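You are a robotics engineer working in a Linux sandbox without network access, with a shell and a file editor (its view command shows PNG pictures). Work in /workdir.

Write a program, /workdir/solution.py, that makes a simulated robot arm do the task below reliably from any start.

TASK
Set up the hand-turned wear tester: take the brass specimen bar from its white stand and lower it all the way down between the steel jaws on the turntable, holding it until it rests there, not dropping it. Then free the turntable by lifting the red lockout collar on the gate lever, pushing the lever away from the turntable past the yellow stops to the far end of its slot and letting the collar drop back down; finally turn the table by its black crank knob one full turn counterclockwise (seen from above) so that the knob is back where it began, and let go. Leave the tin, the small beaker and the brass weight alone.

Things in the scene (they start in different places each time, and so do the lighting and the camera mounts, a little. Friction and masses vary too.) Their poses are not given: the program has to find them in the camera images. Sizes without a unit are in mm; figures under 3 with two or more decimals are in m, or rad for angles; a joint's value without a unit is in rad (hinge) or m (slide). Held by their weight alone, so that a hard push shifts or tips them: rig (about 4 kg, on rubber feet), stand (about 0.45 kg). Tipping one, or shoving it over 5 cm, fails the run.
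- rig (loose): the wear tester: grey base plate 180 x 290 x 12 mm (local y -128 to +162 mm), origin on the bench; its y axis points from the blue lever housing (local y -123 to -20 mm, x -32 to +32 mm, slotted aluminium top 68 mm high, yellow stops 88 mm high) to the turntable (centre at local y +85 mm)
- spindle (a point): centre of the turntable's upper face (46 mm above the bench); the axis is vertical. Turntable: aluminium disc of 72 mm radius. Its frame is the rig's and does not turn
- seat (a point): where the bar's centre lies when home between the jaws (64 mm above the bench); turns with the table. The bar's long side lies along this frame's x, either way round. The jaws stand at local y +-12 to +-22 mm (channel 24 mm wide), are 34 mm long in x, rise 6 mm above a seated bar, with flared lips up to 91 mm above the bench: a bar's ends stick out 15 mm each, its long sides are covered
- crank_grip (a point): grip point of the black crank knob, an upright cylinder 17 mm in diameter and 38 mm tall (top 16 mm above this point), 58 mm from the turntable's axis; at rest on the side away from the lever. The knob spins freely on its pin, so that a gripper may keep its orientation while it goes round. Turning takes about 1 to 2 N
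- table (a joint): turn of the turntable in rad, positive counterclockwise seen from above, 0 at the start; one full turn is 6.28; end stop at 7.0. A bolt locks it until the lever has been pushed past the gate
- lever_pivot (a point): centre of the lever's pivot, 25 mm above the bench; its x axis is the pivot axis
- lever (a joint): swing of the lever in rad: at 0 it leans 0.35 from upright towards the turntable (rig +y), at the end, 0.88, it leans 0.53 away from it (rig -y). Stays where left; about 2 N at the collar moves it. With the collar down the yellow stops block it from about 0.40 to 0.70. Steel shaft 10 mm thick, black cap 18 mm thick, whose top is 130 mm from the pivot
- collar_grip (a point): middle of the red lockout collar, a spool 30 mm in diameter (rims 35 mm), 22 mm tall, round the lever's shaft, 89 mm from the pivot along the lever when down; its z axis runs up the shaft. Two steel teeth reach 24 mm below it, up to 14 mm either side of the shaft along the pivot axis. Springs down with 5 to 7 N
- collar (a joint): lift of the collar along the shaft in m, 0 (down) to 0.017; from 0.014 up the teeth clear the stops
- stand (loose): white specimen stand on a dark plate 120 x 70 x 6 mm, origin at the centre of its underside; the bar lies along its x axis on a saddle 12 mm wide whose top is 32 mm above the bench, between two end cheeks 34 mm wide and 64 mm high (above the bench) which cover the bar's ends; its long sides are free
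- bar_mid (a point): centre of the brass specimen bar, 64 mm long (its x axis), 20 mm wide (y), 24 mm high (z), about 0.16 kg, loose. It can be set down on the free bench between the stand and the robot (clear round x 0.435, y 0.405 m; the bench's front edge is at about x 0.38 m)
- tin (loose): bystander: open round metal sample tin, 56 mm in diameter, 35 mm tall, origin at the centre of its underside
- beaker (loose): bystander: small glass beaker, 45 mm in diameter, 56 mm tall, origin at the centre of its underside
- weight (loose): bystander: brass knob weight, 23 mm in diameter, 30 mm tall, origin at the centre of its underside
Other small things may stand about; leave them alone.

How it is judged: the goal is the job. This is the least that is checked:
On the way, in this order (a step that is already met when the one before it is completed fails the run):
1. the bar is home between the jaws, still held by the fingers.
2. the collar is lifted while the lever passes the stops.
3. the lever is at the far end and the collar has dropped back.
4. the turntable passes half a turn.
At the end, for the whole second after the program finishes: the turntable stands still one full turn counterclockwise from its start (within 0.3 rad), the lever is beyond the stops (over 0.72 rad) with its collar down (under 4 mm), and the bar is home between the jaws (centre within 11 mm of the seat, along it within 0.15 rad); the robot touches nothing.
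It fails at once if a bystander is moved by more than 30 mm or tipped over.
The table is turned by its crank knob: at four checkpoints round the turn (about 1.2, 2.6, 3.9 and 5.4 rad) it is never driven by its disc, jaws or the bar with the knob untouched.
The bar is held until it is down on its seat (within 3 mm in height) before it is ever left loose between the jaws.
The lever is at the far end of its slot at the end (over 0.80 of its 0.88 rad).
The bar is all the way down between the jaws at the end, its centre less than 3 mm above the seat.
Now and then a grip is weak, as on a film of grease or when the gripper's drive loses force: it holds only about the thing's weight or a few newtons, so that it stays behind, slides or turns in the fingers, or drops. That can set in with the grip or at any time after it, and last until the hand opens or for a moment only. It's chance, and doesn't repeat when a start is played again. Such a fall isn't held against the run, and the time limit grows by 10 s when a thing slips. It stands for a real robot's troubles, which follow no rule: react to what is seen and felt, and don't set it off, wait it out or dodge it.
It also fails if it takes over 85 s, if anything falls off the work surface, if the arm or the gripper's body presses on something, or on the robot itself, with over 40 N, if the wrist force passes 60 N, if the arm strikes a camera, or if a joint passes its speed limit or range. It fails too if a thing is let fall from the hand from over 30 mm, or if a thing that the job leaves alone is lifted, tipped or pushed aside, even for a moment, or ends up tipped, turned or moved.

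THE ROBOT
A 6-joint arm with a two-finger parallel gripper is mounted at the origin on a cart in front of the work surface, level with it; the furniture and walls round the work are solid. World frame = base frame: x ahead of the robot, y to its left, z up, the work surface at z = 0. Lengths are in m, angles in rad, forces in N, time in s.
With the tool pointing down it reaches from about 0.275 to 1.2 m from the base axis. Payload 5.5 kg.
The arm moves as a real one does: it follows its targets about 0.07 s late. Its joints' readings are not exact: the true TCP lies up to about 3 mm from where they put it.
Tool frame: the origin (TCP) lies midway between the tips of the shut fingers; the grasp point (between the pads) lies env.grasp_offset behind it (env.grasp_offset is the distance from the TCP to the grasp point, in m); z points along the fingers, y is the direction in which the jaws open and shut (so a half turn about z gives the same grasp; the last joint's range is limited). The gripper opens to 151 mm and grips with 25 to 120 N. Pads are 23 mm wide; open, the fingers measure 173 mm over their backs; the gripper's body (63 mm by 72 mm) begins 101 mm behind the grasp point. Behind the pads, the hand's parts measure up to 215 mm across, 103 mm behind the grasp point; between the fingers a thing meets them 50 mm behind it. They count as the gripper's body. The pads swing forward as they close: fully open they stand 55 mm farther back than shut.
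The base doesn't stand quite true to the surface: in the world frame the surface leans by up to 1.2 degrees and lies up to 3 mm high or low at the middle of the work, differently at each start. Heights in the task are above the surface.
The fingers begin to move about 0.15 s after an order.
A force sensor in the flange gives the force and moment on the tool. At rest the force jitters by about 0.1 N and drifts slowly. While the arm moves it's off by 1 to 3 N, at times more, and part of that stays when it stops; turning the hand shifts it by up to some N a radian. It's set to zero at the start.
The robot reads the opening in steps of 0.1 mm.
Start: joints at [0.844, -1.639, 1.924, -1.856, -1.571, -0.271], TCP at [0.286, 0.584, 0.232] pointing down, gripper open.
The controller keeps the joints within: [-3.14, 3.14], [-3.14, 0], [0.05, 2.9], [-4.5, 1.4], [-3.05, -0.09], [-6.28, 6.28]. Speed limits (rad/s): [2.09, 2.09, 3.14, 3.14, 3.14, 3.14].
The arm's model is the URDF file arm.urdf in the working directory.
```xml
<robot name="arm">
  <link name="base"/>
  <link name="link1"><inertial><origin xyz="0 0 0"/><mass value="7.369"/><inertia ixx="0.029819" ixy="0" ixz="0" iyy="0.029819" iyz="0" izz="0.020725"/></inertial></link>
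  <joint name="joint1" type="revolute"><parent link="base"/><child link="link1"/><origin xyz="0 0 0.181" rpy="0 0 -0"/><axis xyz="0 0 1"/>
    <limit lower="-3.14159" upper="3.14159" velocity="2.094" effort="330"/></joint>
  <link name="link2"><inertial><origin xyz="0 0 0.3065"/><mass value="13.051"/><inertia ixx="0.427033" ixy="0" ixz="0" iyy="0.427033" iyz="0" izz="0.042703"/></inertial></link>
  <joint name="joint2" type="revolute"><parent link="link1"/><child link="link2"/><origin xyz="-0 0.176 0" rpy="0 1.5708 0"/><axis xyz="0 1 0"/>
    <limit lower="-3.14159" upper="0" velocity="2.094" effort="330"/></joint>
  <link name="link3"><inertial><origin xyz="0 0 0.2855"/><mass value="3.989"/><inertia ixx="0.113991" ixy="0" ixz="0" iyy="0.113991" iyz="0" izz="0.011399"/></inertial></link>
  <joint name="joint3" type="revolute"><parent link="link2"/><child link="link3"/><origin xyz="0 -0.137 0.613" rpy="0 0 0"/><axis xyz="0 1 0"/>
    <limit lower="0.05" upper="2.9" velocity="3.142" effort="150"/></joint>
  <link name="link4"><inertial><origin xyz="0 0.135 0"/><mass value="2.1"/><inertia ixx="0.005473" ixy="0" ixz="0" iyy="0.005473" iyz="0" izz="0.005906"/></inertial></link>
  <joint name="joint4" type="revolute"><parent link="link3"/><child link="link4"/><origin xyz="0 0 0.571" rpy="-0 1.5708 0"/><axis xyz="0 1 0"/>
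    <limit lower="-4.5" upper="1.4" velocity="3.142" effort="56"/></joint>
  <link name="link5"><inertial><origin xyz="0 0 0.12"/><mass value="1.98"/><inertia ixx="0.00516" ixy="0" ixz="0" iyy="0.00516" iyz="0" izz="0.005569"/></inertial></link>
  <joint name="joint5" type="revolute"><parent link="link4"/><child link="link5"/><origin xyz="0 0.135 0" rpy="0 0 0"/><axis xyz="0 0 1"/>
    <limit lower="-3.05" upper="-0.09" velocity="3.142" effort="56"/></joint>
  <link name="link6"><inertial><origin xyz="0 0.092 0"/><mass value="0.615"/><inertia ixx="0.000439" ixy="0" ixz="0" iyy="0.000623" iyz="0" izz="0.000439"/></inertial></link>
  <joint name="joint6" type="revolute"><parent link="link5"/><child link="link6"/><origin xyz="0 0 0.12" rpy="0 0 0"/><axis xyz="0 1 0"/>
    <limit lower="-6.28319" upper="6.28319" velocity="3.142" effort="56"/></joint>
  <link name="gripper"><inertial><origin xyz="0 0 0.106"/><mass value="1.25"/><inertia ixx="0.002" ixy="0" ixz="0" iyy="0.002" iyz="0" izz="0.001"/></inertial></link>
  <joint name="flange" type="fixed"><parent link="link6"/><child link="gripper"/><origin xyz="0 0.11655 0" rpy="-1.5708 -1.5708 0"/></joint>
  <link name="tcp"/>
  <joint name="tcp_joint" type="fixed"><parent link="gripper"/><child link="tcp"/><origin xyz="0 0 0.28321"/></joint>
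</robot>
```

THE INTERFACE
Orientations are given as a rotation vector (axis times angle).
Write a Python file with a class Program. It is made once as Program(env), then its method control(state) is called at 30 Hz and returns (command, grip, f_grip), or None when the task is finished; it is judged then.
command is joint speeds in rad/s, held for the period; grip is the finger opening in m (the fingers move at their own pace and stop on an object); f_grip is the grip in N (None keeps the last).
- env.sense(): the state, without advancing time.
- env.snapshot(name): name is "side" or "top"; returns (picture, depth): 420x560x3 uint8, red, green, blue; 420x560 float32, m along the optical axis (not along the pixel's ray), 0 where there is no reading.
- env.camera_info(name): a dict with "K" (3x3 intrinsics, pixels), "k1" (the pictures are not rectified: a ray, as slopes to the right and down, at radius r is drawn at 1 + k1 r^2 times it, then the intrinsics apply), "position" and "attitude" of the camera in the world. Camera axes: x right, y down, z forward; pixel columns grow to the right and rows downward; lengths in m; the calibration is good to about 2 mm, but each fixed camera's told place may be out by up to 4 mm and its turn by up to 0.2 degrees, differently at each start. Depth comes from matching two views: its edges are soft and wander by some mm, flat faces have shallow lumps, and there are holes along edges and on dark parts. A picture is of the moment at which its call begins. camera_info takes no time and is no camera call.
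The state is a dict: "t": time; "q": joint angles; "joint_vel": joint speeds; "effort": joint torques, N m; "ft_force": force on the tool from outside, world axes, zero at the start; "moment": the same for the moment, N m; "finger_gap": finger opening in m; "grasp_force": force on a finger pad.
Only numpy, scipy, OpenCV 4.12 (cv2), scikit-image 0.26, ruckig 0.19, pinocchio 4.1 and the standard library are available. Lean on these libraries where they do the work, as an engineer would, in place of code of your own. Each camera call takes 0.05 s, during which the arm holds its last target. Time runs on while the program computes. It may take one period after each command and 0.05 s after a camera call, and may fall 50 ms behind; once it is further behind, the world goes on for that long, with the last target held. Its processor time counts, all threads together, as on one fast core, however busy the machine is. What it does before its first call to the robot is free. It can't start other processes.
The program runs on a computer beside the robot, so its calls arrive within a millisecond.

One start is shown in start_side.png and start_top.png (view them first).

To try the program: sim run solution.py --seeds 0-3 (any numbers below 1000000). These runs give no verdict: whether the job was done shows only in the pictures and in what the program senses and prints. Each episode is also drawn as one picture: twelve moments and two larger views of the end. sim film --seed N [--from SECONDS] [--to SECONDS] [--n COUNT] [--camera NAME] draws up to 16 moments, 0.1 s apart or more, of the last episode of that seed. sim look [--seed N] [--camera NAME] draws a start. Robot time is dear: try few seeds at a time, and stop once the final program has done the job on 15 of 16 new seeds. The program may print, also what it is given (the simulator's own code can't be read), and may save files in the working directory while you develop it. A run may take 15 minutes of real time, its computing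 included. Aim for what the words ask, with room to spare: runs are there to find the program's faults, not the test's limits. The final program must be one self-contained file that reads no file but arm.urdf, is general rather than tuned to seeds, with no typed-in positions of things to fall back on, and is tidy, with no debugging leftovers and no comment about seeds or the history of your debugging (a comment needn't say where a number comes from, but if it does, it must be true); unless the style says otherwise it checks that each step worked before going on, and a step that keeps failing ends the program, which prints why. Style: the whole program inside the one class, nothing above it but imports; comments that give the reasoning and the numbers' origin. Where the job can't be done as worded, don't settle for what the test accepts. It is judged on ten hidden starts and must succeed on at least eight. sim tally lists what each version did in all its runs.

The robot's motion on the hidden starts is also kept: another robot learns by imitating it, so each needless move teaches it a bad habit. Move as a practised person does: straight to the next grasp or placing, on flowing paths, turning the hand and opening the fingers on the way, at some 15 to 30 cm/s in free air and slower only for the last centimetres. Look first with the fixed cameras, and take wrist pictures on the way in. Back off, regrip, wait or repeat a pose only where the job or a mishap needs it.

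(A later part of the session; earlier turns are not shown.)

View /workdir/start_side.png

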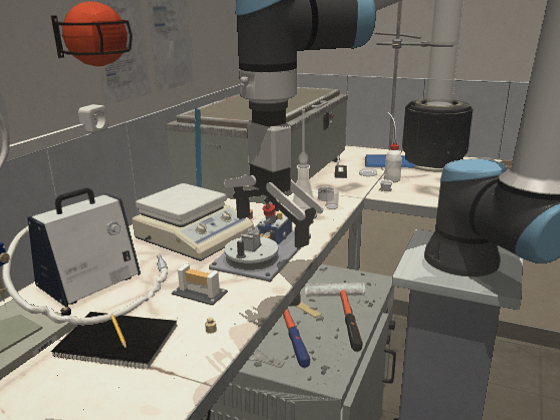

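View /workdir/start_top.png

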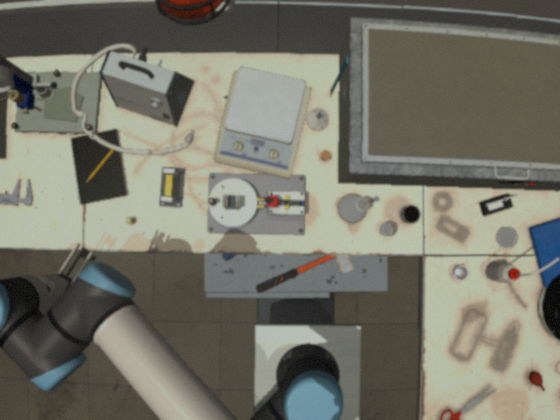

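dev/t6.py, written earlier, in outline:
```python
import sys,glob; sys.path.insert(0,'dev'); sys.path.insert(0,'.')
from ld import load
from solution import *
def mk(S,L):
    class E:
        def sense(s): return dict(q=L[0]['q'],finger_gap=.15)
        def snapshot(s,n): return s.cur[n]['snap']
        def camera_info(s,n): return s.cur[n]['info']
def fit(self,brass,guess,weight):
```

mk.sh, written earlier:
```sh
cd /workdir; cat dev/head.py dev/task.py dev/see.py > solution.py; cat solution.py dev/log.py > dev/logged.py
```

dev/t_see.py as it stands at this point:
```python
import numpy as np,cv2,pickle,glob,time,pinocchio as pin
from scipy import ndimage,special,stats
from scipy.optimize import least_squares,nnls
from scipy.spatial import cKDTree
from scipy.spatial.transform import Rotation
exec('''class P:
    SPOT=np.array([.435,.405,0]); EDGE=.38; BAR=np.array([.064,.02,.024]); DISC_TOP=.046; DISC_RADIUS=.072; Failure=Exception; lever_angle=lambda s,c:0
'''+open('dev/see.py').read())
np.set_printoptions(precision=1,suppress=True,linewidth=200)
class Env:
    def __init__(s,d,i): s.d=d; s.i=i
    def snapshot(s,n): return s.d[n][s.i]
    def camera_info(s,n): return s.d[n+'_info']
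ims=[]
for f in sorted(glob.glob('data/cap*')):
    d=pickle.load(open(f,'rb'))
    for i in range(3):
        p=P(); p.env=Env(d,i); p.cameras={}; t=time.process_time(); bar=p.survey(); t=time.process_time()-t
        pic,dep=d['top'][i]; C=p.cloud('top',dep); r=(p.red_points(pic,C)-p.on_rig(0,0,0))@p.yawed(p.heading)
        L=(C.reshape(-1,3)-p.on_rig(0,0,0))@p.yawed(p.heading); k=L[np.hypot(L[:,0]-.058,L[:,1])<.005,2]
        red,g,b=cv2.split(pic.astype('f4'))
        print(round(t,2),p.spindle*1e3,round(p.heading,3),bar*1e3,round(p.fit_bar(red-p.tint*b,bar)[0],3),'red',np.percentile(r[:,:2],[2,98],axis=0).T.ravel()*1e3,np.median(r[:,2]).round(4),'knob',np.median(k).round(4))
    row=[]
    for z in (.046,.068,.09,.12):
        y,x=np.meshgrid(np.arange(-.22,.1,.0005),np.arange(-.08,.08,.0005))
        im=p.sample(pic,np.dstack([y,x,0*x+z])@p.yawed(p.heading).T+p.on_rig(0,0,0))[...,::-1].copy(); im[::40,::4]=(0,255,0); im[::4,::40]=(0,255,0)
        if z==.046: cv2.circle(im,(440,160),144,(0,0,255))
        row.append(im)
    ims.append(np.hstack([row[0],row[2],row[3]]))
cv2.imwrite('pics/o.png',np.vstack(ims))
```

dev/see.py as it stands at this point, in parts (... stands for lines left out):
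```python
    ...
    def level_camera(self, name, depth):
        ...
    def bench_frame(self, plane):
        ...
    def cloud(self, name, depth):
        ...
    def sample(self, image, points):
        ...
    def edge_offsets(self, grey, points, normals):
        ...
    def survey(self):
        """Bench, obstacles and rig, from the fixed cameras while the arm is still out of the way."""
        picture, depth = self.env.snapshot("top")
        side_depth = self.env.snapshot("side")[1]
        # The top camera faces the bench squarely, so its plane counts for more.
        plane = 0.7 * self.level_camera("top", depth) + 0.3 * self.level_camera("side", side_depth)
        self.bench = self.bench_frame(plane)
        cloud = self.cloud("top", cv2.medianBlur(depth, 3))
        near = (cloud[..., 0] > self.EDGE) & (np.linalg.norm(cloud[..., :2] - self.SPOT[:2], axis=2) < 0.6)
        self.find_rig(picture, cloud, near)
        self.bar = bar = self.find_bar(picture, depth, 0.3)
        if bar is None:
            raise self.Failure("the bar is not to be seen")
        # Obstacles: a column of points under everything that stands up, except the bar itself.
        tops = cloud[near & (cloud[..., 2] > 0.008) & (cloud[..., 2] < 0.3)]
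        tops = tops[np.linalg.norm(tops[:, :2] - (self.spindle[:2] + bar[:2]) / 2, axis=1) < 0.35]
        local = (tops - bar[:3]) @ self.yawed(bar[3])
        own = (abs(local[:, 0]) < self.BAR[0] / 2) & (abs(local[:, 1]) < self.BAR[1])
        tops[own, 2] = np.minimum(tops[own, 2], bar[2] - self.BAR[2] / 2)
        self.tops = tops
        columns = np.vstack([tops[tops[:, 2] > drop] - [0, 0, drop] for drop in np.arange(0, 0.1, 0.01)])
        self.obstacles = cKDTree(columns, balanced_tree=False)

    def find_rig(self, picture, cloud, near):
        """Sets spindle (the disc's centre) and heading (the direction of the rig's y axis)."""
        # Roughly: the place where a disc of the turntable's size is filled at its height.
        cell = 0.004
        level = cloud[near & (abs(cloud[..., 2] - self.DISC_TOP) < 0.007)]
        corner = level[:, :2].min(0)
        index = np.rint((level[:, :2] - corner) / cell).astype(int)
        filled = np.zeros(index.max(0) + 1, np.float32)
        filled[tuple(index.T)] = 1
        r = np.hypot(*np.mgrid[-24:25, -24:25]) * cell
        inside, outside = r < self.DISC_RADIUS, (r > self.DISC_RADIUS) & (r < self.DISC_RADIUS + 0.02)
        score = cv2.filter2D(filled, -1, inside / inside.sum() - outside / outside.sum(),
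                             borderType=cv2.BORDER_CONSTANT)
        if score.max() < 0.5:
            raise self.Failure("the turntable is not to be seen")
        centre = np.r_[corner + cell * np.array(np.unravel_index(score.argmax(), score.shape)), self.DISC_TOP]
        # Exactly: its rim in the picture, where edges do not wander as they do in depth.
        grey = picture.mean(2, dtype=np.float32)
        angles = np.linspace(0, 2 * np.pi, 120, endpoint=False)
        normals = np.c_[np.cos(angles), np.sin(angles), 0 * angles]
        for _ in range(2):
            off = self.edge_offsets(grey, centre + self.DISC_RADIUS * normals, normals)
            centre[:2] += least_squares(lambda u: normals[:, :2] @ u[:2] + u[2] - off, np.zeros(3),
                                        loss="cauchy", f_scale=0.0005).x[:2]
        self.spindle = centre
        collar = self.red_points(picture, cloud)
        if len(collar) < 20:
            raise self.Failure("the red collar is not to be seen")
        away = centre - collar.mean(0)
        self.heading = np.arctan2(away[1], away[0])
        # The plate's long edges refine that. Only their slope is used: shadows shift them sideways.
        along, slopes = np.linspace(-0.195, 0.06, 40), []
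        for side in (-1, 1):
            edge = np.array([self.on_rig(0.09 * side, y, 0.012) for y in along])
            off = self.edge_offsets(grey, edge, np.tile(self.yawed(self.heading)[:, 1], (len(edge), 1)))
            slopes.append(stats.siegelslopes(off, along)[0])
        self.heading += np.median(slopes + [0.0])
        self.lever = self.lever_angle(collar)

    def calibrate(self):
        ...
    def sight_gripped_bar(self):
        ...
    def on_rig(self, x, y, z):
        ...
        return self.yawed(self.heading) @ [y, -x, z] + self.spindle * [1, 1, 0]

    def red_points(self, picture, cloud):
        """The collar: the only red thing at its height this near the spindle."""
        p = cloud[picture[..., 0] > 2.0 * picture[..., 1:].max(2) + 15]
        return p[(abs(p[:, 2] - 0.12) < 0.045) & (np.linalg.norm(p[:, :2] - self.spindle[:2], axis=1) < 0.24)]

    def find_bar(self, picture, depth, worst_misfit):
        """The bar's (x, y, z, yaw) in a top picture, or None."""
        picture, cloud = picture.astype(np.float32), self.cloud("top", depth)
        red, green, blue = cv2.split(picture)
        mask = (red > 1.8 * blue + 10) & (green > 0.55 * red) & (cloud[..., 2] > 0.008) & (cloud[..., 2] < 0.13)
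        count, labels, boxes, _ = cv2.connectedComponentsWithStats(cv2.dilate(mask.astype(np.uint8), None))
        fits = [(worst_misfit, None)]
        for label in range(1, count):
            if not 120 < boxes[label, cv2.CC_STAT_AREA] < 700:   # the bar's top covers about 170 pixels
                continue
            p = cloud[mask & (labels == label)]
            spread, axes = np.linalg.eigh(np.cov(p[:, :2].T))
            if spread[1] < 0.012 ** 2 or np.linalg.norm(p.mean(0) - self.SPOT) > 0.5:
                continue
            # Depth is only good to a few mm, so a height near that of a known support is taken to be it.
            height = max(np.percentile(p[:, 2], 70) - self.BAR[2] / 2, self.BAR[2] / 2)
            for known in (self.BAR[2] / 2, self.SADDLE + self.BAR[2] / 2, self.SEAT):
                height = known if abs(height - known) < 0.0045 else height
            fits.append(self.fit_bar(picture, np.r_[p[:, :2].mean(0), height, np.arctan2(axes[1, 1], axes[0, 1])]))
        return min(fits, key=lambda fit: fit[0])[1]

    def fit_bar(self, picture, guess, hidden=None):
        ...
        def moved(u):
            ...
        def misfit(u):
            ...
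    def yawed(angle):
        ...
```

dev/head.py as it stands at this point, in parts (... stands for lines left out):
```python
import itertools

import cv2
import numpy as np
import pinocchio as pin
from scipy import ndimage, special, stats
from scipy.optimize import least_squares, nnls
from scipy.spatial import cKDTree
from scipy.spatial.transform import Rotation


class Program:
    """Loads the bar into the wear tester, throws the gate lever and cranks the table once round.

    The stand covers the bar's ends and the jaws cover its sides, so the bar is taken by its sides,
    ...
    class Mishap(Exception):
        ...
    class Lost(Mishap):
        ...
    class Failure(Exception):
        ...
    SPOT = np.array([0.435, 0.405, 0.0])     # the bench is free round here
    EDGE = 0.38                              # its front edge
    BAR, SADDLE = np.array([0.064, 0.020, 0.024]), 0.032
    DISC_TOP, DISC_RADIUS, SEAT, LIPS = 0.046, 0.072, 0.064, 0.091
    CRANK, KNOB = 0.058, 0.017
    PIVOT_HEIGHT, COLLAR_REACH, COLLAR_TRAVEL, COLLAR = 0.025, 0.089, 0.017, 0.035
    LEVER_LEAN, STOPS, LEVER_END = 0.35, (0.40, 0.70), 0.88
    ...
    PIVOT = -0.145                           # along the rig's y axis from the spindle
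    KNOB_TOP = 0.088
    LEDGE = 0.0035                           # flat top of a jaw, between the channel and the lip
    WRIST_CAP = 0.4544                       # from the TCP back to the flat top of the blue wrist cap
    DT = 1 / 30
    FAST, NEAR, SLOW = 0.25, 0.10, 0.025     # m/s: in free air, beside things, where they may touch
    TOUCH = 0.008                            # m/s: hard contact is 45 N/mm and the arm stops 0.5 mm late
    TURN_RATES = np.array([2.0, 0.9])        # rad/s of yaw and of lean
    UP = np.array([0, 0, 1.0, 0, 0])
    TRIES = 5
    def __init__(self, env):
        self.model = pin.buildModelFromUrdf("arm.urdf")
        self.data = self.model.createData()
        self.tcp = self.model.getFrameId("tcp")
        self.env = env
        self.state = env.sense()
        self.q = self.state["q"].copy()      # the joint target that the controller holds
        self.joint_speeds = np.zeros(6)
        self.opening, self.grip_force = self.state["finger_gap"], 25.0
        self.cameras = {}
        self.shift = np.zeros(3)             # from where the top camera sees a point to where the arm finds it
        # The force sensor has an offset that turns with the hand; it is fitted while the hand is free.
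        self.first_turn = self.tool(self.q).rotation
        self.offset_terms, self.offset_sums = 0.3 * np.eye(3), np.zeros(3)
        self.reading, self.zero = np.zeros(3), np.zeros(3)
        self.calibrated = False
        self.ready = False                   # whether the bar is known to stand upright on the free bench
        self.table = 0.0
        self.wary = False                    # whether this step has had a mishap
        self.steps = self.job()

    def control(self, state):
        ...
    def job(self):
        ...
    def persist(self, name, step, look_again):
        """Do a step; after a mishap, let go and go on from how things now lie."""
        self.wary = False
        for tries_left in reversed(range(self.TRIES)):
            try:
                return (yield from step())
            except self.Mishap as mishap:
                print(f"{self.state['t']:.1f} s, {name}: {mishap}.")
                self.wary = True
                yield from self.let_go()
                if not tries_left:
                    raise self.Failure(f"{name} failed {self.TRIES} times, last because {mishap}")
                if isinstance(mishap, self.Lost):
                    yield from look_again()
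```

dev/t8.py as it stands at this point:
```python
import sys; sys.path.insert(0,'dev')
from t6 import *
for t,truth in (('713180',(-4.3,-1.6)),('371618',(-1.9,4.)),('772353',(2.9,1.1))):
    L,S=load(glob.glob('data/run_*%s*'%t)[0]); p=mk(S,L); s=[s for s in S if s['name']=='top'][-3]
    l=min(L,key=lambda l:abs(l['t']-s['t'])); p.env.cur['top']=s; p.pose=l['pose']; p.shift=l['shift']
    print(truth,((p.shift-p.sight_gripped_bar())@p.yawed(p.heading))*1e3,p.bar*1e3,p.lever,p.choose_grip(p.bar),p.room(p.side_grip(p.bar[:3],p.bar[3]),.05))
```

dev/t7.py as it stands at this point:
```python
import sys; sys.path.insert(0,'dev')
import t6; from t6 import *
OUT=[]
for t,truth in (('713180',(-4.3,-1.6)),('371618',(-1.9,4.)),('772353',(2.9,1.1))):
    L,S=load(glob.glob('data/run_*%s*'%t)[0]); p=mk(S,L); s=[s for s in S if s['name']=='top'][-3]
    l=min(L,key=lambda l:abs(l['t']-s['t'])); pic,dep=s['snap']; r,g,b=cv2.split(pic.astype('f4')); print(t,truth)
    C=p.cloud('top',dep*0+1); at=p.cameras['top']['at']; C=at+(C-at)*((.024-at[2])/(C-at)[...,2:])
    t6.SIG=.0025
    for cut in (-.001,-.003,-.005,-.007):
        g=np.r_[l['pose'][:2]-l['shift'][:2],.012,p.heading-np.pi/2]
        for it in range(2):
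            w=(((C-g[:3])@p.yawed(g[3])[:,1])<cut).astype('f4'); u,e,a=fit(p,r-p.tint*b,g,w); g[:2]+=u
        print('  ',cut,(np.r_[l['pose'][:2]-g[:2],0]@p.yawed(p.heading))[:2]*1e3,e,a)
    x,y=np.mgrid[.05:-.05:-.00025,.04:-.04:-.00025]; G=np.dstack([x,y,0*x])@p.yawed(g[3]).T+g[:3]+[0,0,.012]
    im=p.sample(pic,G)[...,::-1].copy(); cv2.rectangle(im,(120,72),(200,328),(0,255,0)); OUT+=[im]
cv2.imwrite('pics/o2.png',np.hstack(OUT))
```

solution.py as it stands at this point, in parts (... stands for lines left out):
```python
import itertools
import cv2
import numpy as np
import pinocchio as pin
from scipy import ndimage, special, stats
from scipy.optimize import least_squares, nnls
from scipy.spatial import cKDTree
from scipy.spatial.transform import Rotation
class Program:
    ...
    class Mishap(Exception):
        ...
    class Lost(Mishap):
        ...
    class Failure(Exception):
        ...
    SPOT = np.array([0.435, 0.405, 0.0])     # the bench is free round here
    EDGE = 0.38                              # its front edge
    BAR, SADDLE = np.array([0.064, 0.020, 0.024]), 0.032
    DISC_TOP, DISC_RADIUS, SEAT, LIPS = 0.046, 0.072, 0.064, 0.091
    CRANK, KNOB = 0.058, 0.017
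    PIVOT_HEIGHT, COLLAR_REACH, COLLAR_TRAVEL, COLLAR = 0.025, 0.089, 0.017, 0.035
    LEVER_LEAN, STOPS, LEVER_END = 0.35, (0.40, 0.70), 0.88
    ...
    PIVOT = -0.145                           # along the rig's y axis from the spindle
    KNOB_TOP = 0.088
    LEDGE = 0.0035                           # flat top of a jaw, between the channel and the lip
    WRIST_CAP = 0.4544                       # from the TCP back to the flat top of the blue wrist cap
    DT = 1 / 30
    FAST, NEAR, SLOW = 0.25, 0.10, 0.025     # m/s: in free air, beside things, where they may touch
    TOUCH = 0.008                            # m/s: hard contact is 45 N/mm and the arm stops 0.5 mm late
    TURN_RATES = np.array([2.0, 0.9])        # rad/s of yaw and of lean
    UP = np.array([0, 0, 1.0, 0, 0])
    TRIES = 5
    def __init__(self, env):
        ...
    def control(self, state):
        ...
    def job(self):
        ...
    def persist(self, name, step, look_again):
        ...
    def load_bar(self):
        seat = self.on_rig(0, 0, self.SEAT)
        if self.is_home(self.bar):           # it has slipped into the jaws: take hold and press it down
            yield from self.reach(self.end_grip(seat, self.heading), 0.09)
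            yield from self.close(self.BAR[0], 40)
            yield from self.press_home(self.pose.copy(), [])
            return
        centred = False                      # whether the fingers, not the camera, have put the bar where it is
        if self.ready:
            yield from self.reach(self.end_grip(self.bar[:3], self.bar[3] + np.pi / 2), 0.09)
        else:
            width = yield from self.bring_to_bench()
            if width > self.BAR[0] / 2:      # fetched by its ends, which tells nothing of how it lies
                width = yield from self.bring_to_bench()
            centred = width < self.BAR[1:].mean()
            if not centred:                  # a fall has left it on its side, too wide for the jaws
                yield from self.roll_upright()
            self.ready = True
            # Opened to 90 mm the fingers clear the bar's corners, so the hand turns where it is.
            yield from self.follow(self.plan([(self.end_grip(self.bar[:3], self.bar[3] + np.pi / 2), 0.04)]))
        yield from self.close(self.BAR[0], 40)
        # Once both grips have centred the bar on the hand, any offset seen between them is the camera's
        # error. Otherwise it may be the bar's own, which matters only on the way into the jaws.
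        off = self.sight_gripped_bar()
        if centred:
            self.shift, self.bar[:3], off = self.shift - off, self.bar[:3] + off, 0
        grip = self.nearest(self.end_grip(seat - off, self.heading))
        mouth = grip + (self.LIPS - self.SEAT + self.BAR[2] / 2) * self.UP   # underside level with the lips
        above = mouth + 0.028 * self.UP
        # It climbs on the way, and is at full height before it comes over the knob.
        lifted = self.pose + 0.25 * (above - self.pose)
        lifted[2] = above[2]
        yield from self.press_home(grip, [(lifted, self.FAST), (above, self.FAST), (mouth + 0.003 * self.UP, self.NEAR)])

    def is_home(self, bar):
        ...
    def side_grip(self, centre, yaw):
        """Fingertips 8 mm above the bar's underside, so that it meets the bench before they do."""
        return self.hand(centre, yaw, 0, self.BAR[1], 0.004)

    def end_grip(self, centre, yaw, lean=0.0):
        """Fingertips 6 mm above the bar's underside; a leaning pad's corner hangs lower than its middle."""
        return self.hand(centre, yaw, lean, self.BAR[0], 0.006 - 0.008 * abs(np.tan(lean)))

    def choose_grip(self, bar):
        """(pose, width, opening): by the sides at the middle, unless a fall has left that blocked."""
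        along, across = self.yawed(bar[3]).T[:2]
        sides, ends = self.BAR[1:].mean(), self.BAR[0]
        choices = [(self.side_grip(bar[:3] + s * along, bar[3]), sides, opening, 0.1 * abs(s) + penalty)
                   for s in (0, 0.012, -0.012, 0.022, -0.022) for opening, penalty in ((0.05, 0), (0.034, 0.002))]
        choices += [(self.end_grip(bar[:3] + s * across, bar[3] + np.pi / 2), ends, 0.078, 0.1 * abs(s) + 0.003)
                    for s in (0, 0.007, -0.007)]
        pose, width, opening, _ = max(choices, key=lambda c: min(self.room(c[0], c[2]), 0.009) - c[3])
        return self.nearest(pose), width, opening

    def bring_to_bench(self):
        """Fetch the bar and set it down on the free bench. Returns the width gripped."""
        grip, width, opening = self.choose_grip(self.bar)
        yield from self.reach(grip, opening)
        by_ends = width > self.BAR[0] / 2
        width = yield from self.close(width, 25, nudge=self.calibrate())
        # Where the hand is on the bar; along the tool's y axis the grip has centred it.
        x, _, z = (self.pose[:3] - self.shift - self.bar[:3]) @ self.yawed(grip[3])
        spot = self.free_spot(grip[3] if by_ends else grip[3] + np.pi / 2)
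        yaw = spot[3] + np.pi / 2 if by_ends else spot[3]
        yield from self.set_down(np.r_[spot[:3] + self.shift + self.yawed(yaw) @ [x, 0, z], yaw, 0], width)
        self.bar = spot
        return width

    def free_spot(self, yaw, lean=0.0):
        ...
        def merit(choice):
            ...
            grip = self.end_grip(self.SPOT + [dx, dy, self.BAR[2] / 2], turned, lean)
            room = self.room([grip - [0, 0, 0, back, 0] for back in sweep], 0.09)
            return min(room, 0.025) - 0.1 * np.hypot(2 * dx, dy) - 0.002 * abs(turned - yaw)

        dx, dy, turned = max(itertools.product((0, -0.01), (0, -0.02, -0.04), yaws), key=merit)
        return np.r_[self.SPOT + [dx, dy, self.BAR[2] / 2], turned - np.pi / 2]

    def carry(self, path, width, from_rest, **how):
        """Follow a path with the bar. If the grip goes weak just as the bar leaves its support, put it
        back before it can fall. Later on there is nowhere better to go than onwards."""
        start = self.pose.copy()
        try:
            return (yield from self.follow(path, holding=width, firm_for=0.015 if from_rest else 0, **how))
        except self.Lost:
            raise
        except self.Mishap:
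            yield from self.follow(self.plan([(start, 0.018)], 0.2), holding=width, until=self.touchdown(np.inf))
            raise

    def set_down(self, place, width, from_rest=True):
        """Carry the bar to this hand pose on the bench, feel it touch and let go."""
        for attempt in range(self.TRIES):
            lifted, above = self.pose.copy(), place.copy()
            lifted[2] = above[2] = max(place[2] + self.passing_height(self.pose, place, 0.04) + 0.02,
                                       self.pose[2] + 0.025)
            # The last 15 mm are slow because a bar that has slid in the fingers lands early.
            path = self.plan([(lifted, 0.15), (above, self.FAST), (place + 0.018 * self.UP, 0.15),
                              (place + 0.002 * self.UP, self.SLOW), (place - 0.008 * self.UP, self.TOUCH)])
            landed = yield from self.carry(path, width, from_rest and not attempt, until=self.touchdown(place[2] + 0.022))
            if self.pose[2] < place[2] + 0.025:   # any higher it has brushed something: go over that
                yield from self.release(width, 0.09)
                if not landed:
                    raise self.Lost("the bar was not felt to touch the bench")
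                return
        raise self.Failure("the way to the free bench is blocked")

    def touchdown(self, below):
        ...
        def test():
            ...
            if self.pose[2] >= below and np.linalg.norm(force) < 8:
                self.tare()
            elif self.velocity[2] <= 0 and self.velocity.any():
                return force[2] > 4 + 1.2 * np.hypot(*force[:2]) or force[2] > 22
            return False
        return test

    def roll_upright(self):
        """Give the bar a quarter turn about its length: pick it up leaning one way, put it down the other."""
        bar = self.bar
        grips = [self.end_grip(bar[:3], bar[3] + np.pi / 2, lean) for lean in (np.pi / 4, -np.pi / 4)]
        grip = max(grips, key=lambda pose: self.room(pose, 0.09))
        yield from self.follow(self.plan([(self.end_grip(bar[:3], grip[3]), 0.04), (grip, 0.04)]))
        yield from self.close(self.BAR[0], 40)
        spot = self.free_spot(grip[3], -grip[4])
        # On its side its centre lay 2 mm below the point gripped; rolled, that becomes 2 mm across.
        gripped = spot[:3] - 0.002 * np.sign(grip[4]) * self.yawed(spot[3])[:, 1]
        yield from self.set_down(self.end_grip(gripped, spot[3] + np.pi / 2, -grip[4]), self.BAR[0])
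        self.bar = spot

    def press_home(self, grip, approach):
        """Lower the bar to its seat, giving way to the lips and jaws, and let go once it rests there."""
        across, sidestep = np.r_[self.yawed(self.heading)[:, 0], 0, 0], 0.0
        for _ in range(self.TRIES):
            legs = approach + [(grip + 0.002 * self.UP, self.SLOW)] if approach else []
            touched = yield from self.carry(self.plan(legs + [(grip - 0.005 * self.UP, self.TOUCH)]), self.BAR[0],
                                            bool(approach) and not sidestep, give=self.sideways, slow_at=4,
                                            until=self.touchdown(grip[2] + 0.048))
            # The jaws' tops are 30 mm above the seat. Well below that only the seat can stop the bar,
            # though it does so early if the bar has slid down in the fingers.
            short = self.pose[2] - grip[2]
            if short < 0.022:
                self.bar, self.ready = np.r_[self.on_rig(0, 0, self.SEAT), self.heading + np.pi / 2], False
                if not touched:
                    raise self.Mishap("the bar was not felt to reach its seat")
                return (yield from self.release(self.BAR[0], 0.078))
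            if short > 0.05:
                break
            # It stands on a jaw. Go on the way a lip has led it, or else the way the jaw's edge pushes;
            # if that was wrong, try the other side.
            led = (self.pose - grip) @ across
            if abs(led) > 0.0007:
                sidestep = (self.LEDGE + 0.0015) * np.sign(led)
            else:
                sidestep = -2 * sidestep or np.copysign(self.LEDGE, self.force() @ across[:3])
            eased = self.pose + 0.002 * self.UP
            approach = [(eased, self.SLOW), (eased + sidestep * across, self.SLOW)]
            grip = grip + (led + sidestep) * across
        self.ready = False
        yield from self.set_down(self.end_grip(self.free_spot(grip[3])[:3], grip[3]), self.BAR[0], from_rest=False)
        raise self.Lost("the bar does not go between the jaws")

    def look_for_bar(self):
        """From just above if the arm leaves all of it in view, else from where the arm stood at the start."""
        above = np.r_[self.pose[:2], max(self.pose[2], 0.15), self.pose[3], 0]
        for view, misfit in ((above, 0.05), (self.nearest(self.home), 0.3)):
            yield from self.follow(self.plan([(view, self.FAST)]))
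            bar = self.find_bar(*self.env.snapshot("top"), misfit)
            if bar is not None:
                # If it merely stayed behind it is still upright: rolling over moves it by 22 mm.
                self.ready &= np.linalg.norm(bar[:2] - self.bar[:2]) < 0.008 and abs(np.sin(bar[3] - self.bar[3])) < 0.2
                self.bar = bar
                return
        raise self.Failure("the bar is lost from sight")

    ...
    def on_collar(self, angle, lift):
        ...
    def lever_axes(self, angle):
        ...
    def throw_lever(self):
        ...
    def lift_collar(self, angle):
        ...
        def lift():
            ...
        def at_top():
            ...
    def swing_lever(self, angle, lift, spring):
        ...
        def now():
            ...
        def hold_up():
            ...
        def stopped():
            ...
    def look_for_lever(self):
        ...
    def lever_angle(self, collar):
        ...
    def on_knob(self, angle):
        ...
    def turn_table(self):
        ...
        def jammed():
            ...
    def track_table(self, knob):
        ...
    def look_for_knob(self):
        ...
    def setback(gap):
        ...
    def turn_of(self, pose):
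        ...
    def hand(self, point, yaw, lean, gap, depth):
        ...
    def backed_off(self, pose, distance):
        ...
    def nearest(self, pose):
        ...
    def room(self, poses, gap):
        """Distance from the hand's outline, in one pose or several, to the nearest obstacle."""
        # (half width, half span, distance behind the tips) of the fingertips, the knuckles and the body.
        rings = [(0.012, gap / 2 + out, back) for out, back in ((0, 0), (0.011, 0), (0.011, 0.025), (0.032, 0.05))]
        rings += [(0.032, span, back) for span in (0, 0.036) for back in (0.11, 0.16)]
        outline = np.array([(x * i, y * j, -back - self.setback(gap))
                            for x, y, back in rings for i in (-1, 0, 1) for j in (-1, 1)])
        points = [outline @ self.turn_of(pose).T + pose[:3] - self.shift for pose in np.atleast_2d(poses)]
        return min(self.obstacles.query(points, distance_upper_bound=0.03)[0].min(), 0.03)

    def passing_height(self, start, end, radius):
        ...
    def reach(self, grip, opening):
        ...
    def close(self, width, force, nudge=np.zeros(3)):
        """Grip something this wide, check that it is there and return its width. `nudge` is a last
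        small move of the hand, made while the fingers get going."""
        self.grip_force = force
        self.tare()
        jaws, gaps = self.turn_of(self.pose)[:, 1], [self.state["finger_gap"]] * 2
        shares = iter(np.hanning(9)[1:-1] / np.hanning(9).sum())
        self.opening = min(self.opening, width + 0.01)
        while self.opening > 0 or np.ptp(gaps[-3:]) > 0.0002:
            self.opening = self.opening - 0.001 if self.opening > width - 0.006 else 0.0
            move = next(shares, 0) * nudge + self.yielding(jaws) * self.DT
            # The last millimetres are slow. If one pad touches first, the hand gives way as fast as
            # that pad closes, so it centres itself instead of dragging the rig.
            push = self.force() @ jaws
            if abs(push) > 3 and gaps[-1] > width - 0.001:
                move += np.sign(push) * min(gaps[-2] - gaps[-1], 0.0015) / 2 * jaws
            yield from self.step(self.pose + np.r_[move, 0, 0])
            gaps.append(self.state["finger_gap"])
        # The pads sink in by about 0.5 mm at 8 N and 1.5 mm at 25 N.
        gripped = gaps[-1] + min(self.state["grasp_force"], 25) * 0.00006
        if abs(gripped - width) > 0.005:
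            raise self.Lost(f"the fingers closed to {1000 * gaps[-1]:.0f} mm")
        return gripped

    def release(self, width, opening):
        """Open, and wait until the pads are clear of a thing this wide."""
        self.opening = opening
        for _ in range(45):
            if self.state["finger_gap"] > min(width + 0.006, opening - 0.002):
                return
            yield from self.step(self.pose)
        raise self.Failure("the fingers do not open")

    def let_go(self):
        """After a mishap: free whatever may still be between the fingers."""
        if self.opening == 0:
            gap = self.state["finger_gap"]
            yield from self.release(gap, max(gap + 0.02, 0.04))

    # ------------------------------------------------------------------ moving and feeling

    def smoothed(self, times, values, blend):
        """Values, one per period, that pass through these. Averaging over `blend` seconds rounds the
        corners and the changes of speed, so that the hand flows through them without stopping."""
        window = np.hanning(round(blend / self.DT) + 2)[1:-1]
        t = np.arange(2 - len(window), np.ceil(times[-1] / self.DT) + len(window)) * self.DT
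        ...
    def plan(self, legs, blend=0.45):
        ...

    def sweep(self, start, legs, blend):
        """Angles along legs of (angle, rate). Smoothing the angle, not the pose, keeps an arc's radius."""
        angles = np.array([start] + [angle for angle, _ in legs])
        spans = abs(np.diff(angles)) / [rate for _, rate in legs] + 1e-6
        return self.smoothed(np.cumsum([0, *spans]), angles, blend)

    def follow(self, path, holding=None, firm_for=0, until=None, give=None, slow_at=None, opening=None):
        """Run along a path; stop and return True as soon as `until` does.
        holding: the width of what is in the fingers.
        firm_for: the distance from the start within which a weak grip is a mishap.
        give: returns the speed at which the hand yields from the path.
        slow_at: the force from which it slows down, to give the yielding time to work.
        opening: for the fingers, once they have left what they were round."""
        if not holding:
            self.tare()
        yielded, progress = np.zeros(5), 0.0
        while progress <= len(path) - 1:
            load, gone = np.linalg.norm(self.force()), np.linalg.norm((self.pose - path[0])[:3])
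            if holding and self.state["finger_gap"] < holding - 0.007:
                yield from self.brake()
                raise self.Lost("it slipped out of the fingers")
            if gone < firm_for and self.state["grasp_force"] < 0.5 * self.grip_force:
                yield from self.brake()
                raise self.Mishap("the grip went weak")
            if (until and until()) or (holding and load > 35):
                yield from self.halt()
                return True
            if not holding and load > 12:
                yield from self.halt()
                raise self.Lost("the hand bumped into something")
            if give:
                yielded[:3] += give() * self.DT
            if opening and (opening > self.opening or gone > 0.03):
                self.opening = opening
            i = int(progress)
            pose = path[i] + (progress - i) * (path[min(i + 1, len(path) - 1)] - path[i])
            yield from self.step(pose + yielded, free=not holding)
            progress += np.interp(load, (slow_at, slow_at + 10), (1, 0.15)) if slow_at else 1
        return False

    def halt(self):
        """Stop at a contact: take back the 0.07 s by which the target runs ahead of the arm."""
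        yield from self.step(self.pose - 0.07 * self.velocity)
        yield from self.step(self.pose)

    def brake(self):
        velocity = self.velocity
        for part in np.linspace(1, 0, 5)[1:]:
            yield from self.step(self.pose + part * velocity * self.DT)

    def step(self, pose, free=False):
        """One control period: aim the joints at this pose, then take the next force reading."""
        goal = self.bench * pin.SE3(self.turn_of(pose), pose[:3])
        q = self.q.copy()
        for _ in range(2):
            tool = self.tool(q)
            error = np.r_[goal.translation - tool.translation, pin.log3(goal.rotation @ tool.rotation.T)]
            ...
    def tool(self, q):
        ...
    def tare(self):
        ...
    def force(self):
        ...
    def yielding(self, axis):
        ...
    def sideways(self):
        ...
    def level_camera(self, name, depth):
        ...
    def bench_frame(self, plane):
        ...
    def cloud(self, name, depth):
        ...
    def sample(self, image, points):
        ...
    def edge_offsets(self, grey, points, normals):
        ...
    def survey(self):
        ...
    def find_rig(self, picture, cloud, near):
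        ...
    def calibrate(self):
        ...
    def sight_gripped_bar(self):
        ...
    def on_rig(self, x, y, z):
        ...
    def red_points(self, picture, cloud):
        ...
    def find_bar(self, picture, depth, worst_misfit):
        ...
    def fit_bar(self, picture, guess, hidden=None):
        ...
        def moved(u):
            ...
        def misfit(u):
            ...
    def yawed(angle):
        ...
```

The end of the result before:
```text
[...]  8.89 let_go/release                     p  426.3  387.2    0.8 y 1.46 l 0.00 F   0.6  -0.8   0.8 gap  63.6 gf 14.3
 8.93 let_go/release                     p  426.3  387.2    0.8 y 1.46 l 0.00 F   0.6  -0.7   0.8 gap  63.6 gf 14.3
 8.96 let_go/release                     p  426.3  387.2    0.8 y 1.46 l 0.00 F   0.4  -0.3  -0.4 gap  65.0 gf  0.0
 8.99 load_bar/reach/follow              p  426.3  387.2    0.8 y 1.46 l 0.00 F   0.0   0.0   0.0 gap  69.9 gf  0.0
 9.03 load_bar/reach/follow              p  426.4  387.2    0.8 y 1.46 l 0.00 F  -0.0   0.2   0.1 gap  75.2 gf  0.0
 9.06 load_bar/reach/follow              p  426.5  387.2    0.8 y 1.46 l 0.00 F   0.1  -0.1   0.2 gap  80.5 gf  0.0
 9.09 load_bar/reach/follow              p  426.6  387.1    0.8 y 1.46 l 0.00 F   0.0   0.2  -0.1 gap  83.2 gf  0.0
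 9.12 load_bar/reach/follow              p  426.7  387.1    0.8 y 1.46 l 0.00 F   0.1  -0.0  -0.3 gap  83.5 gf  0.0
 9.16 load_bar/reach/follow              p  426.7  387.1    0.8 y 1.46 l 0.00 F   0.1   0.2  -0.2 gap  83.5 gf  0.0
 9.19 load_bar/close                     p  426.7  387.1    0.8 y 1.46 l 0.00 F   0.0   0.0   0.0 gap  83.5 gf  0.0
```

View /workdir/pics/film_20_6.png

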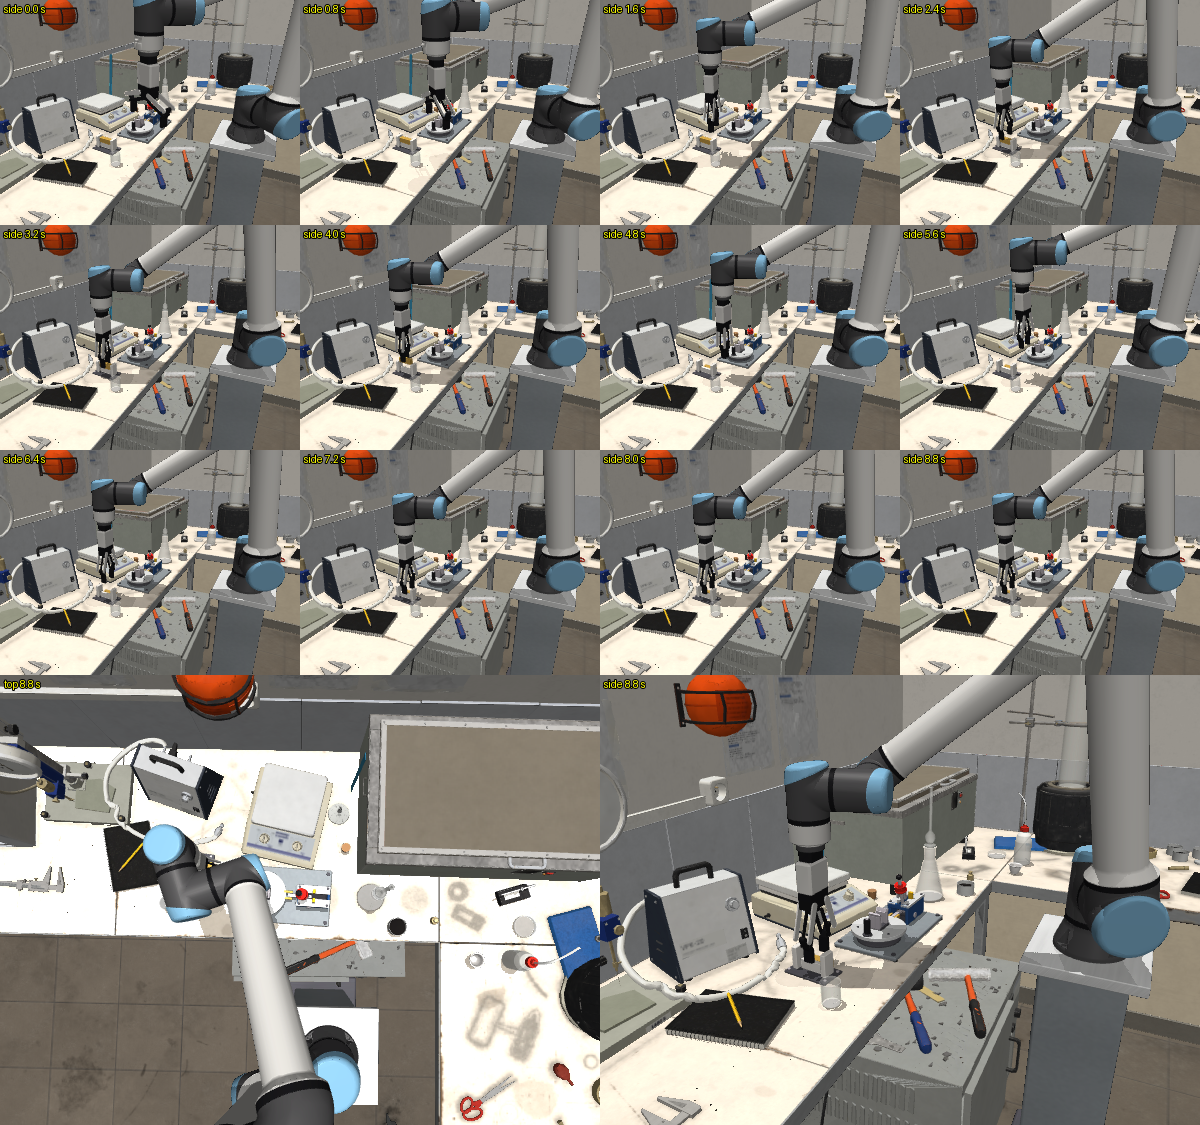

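```bash
cd /workdir; python3 - <<'E'
exec(open('dev/ed.py').read())
import re
s=open('dev/see.py').read()
s=cut(s,"        self.bar = bar = self.find_bar","    def find_rig",'''        self.bar = self.find_bar(picture, depth, 0.3, lambda bar: self.SADDLE)
        if self.bar is None:
            raise self.Failure("the bar is not to be seen")
        self.map_heights(cloud[near])

    def map_heights(self, points):
        """A height map of everything but the bar: from depth, except for the stand and the turntable's
        end of the rig, where a fallen bar may need reaching into corners and depth is too soft."""
        self.cells = np.dstack(np.mgrid[-0.35:0.35:self.CELL, -0.35:0.35:self.CELL]) + (self.spindle[:2] + self.bar[:2]) / 2
        self.heights, self.distances = np.zeros(self.cells.shape[:2], np.float32), {}
        points = points[points[:, 2] > 0.008]
        np.maximum.at(self.heights, self.cell_of(points), points[:, 2])
        self.heights = cv2.dilate(self.heights, np.ones((2, 2)))   # pixels are 3 mm apart
        x, y = abs((self.cells - self.bar[:2]) @ self.yawed(self.bar[3])[:2, :2]).transpose(2, 0, 1)
        layers = [((x < 0.068) & (y < 0.043), 0), ((x < 0.06) & (y < 0.035), 0.006),
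                  ((x < 0.033) & (y < 0.006), self.SADDLE), ((abs(x - 0.039) < 0.006) & (y < 0.017), 0.064)]
        y, x = ((self.cells - self.spindle[:2]) @ self.yawed(self.heading)[:2, :2]).transpose(2, 0, 1)
        jaws = abs(x) < 0.017
        layers += [((abs(x) < 0.09) & (abs(y) < 0.077), 0.012), (np.hypot(x, y) < self.DISC_RADIUS, self.DISC_TOP),
                   (jaws & (abs(y) < 0.025), self.LIPS), (jaws & (abs(y) < 0.012), self.SEAT - self.BAR[2] / 2),
                   (np.hypot(x, y - self.CRANK) < self.KNOB / 2, self.KNOB_TOP)]
        for part, height in layers:
            self.heights[part] = height

    def cell_of(self, points):
        index = np.rint((points[..., :2] - self.cells[0, 0]) / self.CELL).astype(int)
        return tuple(np.clip(index, 0, len(self.cells) - 1).T)

    def distance_map(self, level):
        """Distance to whatever stands higher than `level` cells; negative inside it."""
        if level not in self.distances:
            solid = (self.heights > level * self.CELL).astype(np.uint8)
            outside, inside = (cv2.distanceTransform(part, cv2.DIST_L2, 3) for part in (1 - solid, solid))
            self.distances[level] = (outside - inside) * self.CELL
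        return self.distances[level]

    def support_under(self, bar):
        line = bar[:3] + np.linspace(-0.024, 0.024, 9)[:, None] * self.yawed(bar[3])[:, 0]
        return self.heights[self.cell_of(line)].max()

''')
s=sub(s,"depth, worst_misfit):","depth, worst_misfit, support_under):")
s=cut(s,"            # Depth is only good to a few mm","        return min(fits",'''            bar = np.r_[p[:, :2].mean(0), np.percentile(p[:, 2], 70) - self.BAR[2] / 2, np.arctan2(axes[1, 1], axes[0, 1])]
            # Depth is only good to a few mm: unless it says otherwise, the bar lies flat on what is under it.
            flat = support_under(bar) + self.BAR[2] / 2
            bar[2] = flat if abs(bar[2] - flat) < 0.008 else max(bar[2], self.BAR[2] / 2)
            fits.append(self.fit_bar(picture, bar))
''')
open('dev/see.py','w').write(s)
h=open('dev/head.py').read()
h=sub(h,"from scipy.spatial import cKDTree\n","")
h=sub(h,"    TRIES = 5\n","    CELL = 0.002                             # of the height map\n    TRIES = 5\n")
h=sub(h,"        self.cameras = {}\n","        self.held = None                     # the gap at which something is gripped\n        self.cameras = {}\n")
open('dev/head.py','w').write(h)
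t=open('dev/task.py').read()
t=sub(t,'snapshot("top"), misfit)','snapshot("top"), misfit, self.support_under)')
t=cut(t,"        rings = [(0.012","    def reach",'''        rings = [(0.0115, gap / 2 + out, back) for out, back in ((0, 0), (0.005, 0), (0.011, 0), (0.011, 0.028),
                                                                 (0.032, 0.05), (0.015, 0.08))]
        rings += [(0.032, span, back) for span in (0, 0.036) for back in (0.11, 0.16)]
        outline = np.array([(x * i, y * j, -back - self.setback(gap))
                            for x, y, back in rings for i in (-1, 0, 1) for j in (-1, 1)])
        points = np.vstack([outline @ self.turn_of(pose).T + pose[:3] - self.shift for pose in np.atleast_2d(poses)])
        levels = np.maximum((points[:, 2] - 0.002) // self.CELL, 0)   # passing over a thing takes 2 mm to spare
        return min(self.distance_map(level)[self.cell_of(points[levels == level])].min() for level in set(levels))

    def passing_height(self, start, end, radius):
        """The top of the highest obstacle within this radius of the line between two poses."""
        lane = np.zeros(self.heights.shape, np.uint8)
        a, b = (np.array(self.cell_of(pose[:3] - self.shift))[::-1].tolist() for pose in (start, end))
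        cv2.line(lane, a, b, 1, round(2 * radius / self.CELL))
        return float(self.heights[lane > 0].max())

''')
t=cut(t,"    def choose_grip","    def bring_to_bench",'''    def choose_grip(self, bar):
        """(pose, width, opening): by the sides at the middle, unless a fall has left that blocked."""
        along, across = self.yawed(bar[3]).T[:2]
        # Each choice comes with a handicap, in metres of room, for being a poorer grip.
        choices = [(self.side_grip(bar[:3] + s * along, bar[3]), self.BAR[1:].mean(), opening, 0.1 * abs(s) + narrow)
                   for s in (0, 0.012, -0.012, 0.022, -0.022) for opening, narrow in ((0.05, 0), (0.034, 0.002))]
        choices += [(self.end_grip(bar[:3] + s * across, bar[3] + np.pi / 2), self.BAR[0], 0.076, 0.002 + 0.3 * abs(s))
                    for s in (0, 0.006, -0.006, 0.011, -0.011, 0.015, -0.015)]
        choices += [(pose + 0.006 * self.UP, *rest, handicap + 0.002) for pose, *rest, handicap in choices]
        pose, width, opening, _ = max(choices, key=lambda c: min(self.room(c[0], c[2]), 0.007) - c[3])
        if self.room(pose, opening) < -0.003:
            raise self.Failure("the bar lies where the fingers cannot get round it")
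        return self.nearest(pose), width, opening

''')
t=sub(t,'''            yield from self.follow(self.plan([(self.end_grip(self.bar[:3], self.bar[3] + np.pi / 2), 0.04)]))
''','''            yield from self.turn_round_bar([self.end_grip(self.bar[:3], self.bar[3] + np.pi / 2)])
''')
t=sub(t,"            # Opened to 90 mm the fingers clear the bar's corners, so the hand turns where it is.\n","")
t=sub(t,"        yield from self.follow(self.plan([(self.end_grip(bar[:3], grip[3]), 0.04), (grip, 0.04)]))\n","        yield from self.turn_round_bar([self.end_grip(bar[:3], grip[3]), grip])\n")
t=sub(t,"    def roll_upright",'''    def turn_round_bar(self, poses):
        """Opened to 90 mm and centred on the bar, the fingers clear its corners, so the hand need not rise."""
        centred = [np.r_[poses[0][:2], self.pose[2:]]] if self.pose[4] == 0 else []
        yield from self.follow(self.plan([(pose, 0.06) for pose in centred + poses]))

    def roll_upright''')
# closing with little overdrive
t=cut(t,"        while self.opening > 0 or","            move = next",'''        while self.opening > width - 0.008 or np.ptp(gaps[-3:]) > 0.0002:
            self.opening = max(self.opening - 0.001, width - 0.009)
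''')
t=sub(t,"        # The pads sink in",'''        # Ordered just past the thing, the fingers grip fully but do not swing down onto it if it slips out.
        self.held, self.opening = gaps[-1], gaps[-1] - 0.004
        # The pads sink in''')
t=sub(t,"        if abs(gripped - width) > 0.005:","        if abs(gripped - width) > 0.005 or self.state[\"grasp_force\"] < 1:")
t=cut(t,"    def release","    # ------------------------------------------------------------------ moving",'''    def release(self, opening):
        """Open, and wait until the pads are clear of what they held."""
        clear, self.held, self.opening = self.held + 0.007, None, opening
        for _ in range(45):
            if self.state["finger_gap"] > clear:
                return
            yield from self.step(self.pose)
        raise self.Failure("the fingers do not open")

''')
t=re.sub(r"self\.release\((width|self\.BAR\[0\]|self\.COLLAR|self\.KNOB), ","self.release(",t)
t=re.sub(r", holding=(width|self\.COLLAR|self\.KNOB)","",t)
t=sub(t,"def carry(self, path, width, from_rest","def carry(self, path, from_rest")
t=sub(t,"def set_down(self, place, width, from_rest","def set_down(self, place, from_rest")
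t=sub(t,"self.carry(path, width, from_rest","self.carry(path, from_rest")
t=sub(t,"yaw, 0], width)","yaw, 0])"); t=sub(t,"-grip[4]), self.BAR[0])","-grip[4]))"); t=sub(t,"grip[3]), self.BAR[0], from_rest","grip[3]), from_rest")
t=sub(t,"self.TOUCH)]), self.BAR[0],\n","self.TOUCH)]),\n")
t=cut(t,"    def follow","            if give:",'''    def follow(self, path, until=None, firm_for=0, give=None, slow_at=None, opening=None):
        """Run along a path; stop and return True as soon as `until` does.
        firm_for: the distance from the start within which a weak grip is a mishap.
        give: returns the speed at which the hand yields from the path.
        slow_at: the force from which it slows down, to give the yielding time to work.
        opening: for the fingers, once they have left what they were round."""
        if not self.held:
            self.tare()
        yielded, progress = np.zeros(5), 0.0
        while progress <= len(path) - 1:
            force, gone = self.force(), np.linalg.norm((self.pose - path[0])[:3])
            load = np.linalg.norm(force)
            if self.held and self.state["finger_gap"] < self.held - 0.003:
                yield from self.brake()
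                raise self.Lost("it slipped out of the fingers")
            if gone < firm_for and self.state["grasp_force"] < 0.5 * self.grip_force:
                yield from self.brake()
                raise self.Mishap("the grip went weak")
            if (until and until()) or (self.held and load > 35):
                yield from self.halt()
                return True
            if not self.held and load > 12:
                yield from self.halt()
                for pose in self.plan([(self.pose + np.r_[0.003 * force / load, 0, 0], self.SLOW)], 0.15):
                    yield from self.step(pose)
                raise self.Lost("the hand bumped into something")
''')
t=sub(t,"free=not holding","free=not self.held")
t=cut(t,"    def brake","    def step",'''    def brake(self):
        """Stop in the air, taking longer the faster the hand goes."""
        velocity = self.velocity
        for part in np.linspace(1, 0, 2 + int(np.linalg.norm(velocity[:3]) / 0.04))[1:]:
            yield from self.step(self.pose + part * velocity * self.DT)

''')
open('dev/task.py','w').write(t)
h=open('dev/head.py').read()
h=sub(h,"                yield from self.let_go()\n","                if self.held:\n                    yield from self.release(max(self.held + 0.022, 0.04))\n")
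open('dev/head.py','w').write(h)
E
sh dev/mk.sh; cat > dev/t10.py <<'E'
import sys,time; sys.path.insert(0,'dev')
from t6 import *
L,S=load(glob.glob('data/run_*%s*'%sys.argv[1])[0]); t=time.time(); p=mk(S,L); p.pose=L[0]['pose']
t=time.time(); g=p.choose_grip(p.bar); print(g[0]*1e3,g[1:],p.room(g[0],g[2])*1e3,time.time()-t); t=time.time();print(p.free_spot(1.5)*1e3,time.time()-t, p.passing_height(p.bar,p.SPOT,.04))
cv2.imwrite('pics/o2.png',cv2.resize(cv2.applyColorMap(np.clip(p.heights[::-1,::-1]/.15*255,0,255).astype('u1'),cv2.COLORMAP_TURBO),None,fx=3,fy=3,interpolation=0))
for s in S[3:]:
  if s['name']=='top':
    b=p.find_bar(*s['snap'],.3,p.support_under)
    if b is not None: g=p.choose_grip(b); print(s['t'],b*1e3,g[0]*1e3,g[1:],p.room(g[0],g[2])*1e3)
E
python3 dev/t10.py 140036; python3 dev/t10.py 095417
```

View /workdir/pics/o2.png

```text
[545.5 426.5  39.4 179.9  -0. ] (np.float64(0.022), 0.05) 22.667202 0.02907109260559082
[ 425.  385.   12. -109.] 0.004952907562255859 0.06400000303983688
8.075 [ 429.7  380.9   26.2 3016.6] [ 429.7  380.9   21.6 -125.    -0. ] (np.float64(0.022), 0.05) 55.137203
9.825 [ 429.3  381.1   23.5 3025.7] [ 429.3  381.1   18.9 -115.9   -0. ] (np.float64(0.022), 0.05) 55.137203
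13.7917 [ 440.3  357.5   12.  3061.1] [ 440.3  357.5   -0.7 1490.3   -0. ] (np.float64(0.064), 0.076) 18.8472
21.1417 [ 424.1  378.1   28.8 3014.4] [ 424.1  378.1   24.2 -127.2   -0. ] (np.float64(0.022), 0.05) 61.120003
38.6417 [ 518.3  235.9   64.  3023.3] [ 518.3  235.9   51.3 1452.5   -0. ] (np.float64(0.064), 0.076) 20.757202
[575.3 416.3  39.4 -86.5  -0. ] (np.float64(0.022), 0.05) 24.3244 0.039704322814941406
[425.  405.   12.  -45.1] 0.005028724670410156 0.06400000303983688
5.4667 [ 572.4  392.2   18.  3096.8] [ 571.7  377.2    5.3 1526.    -0. ] (np.float64(0.064), 0.076) 9.55
```

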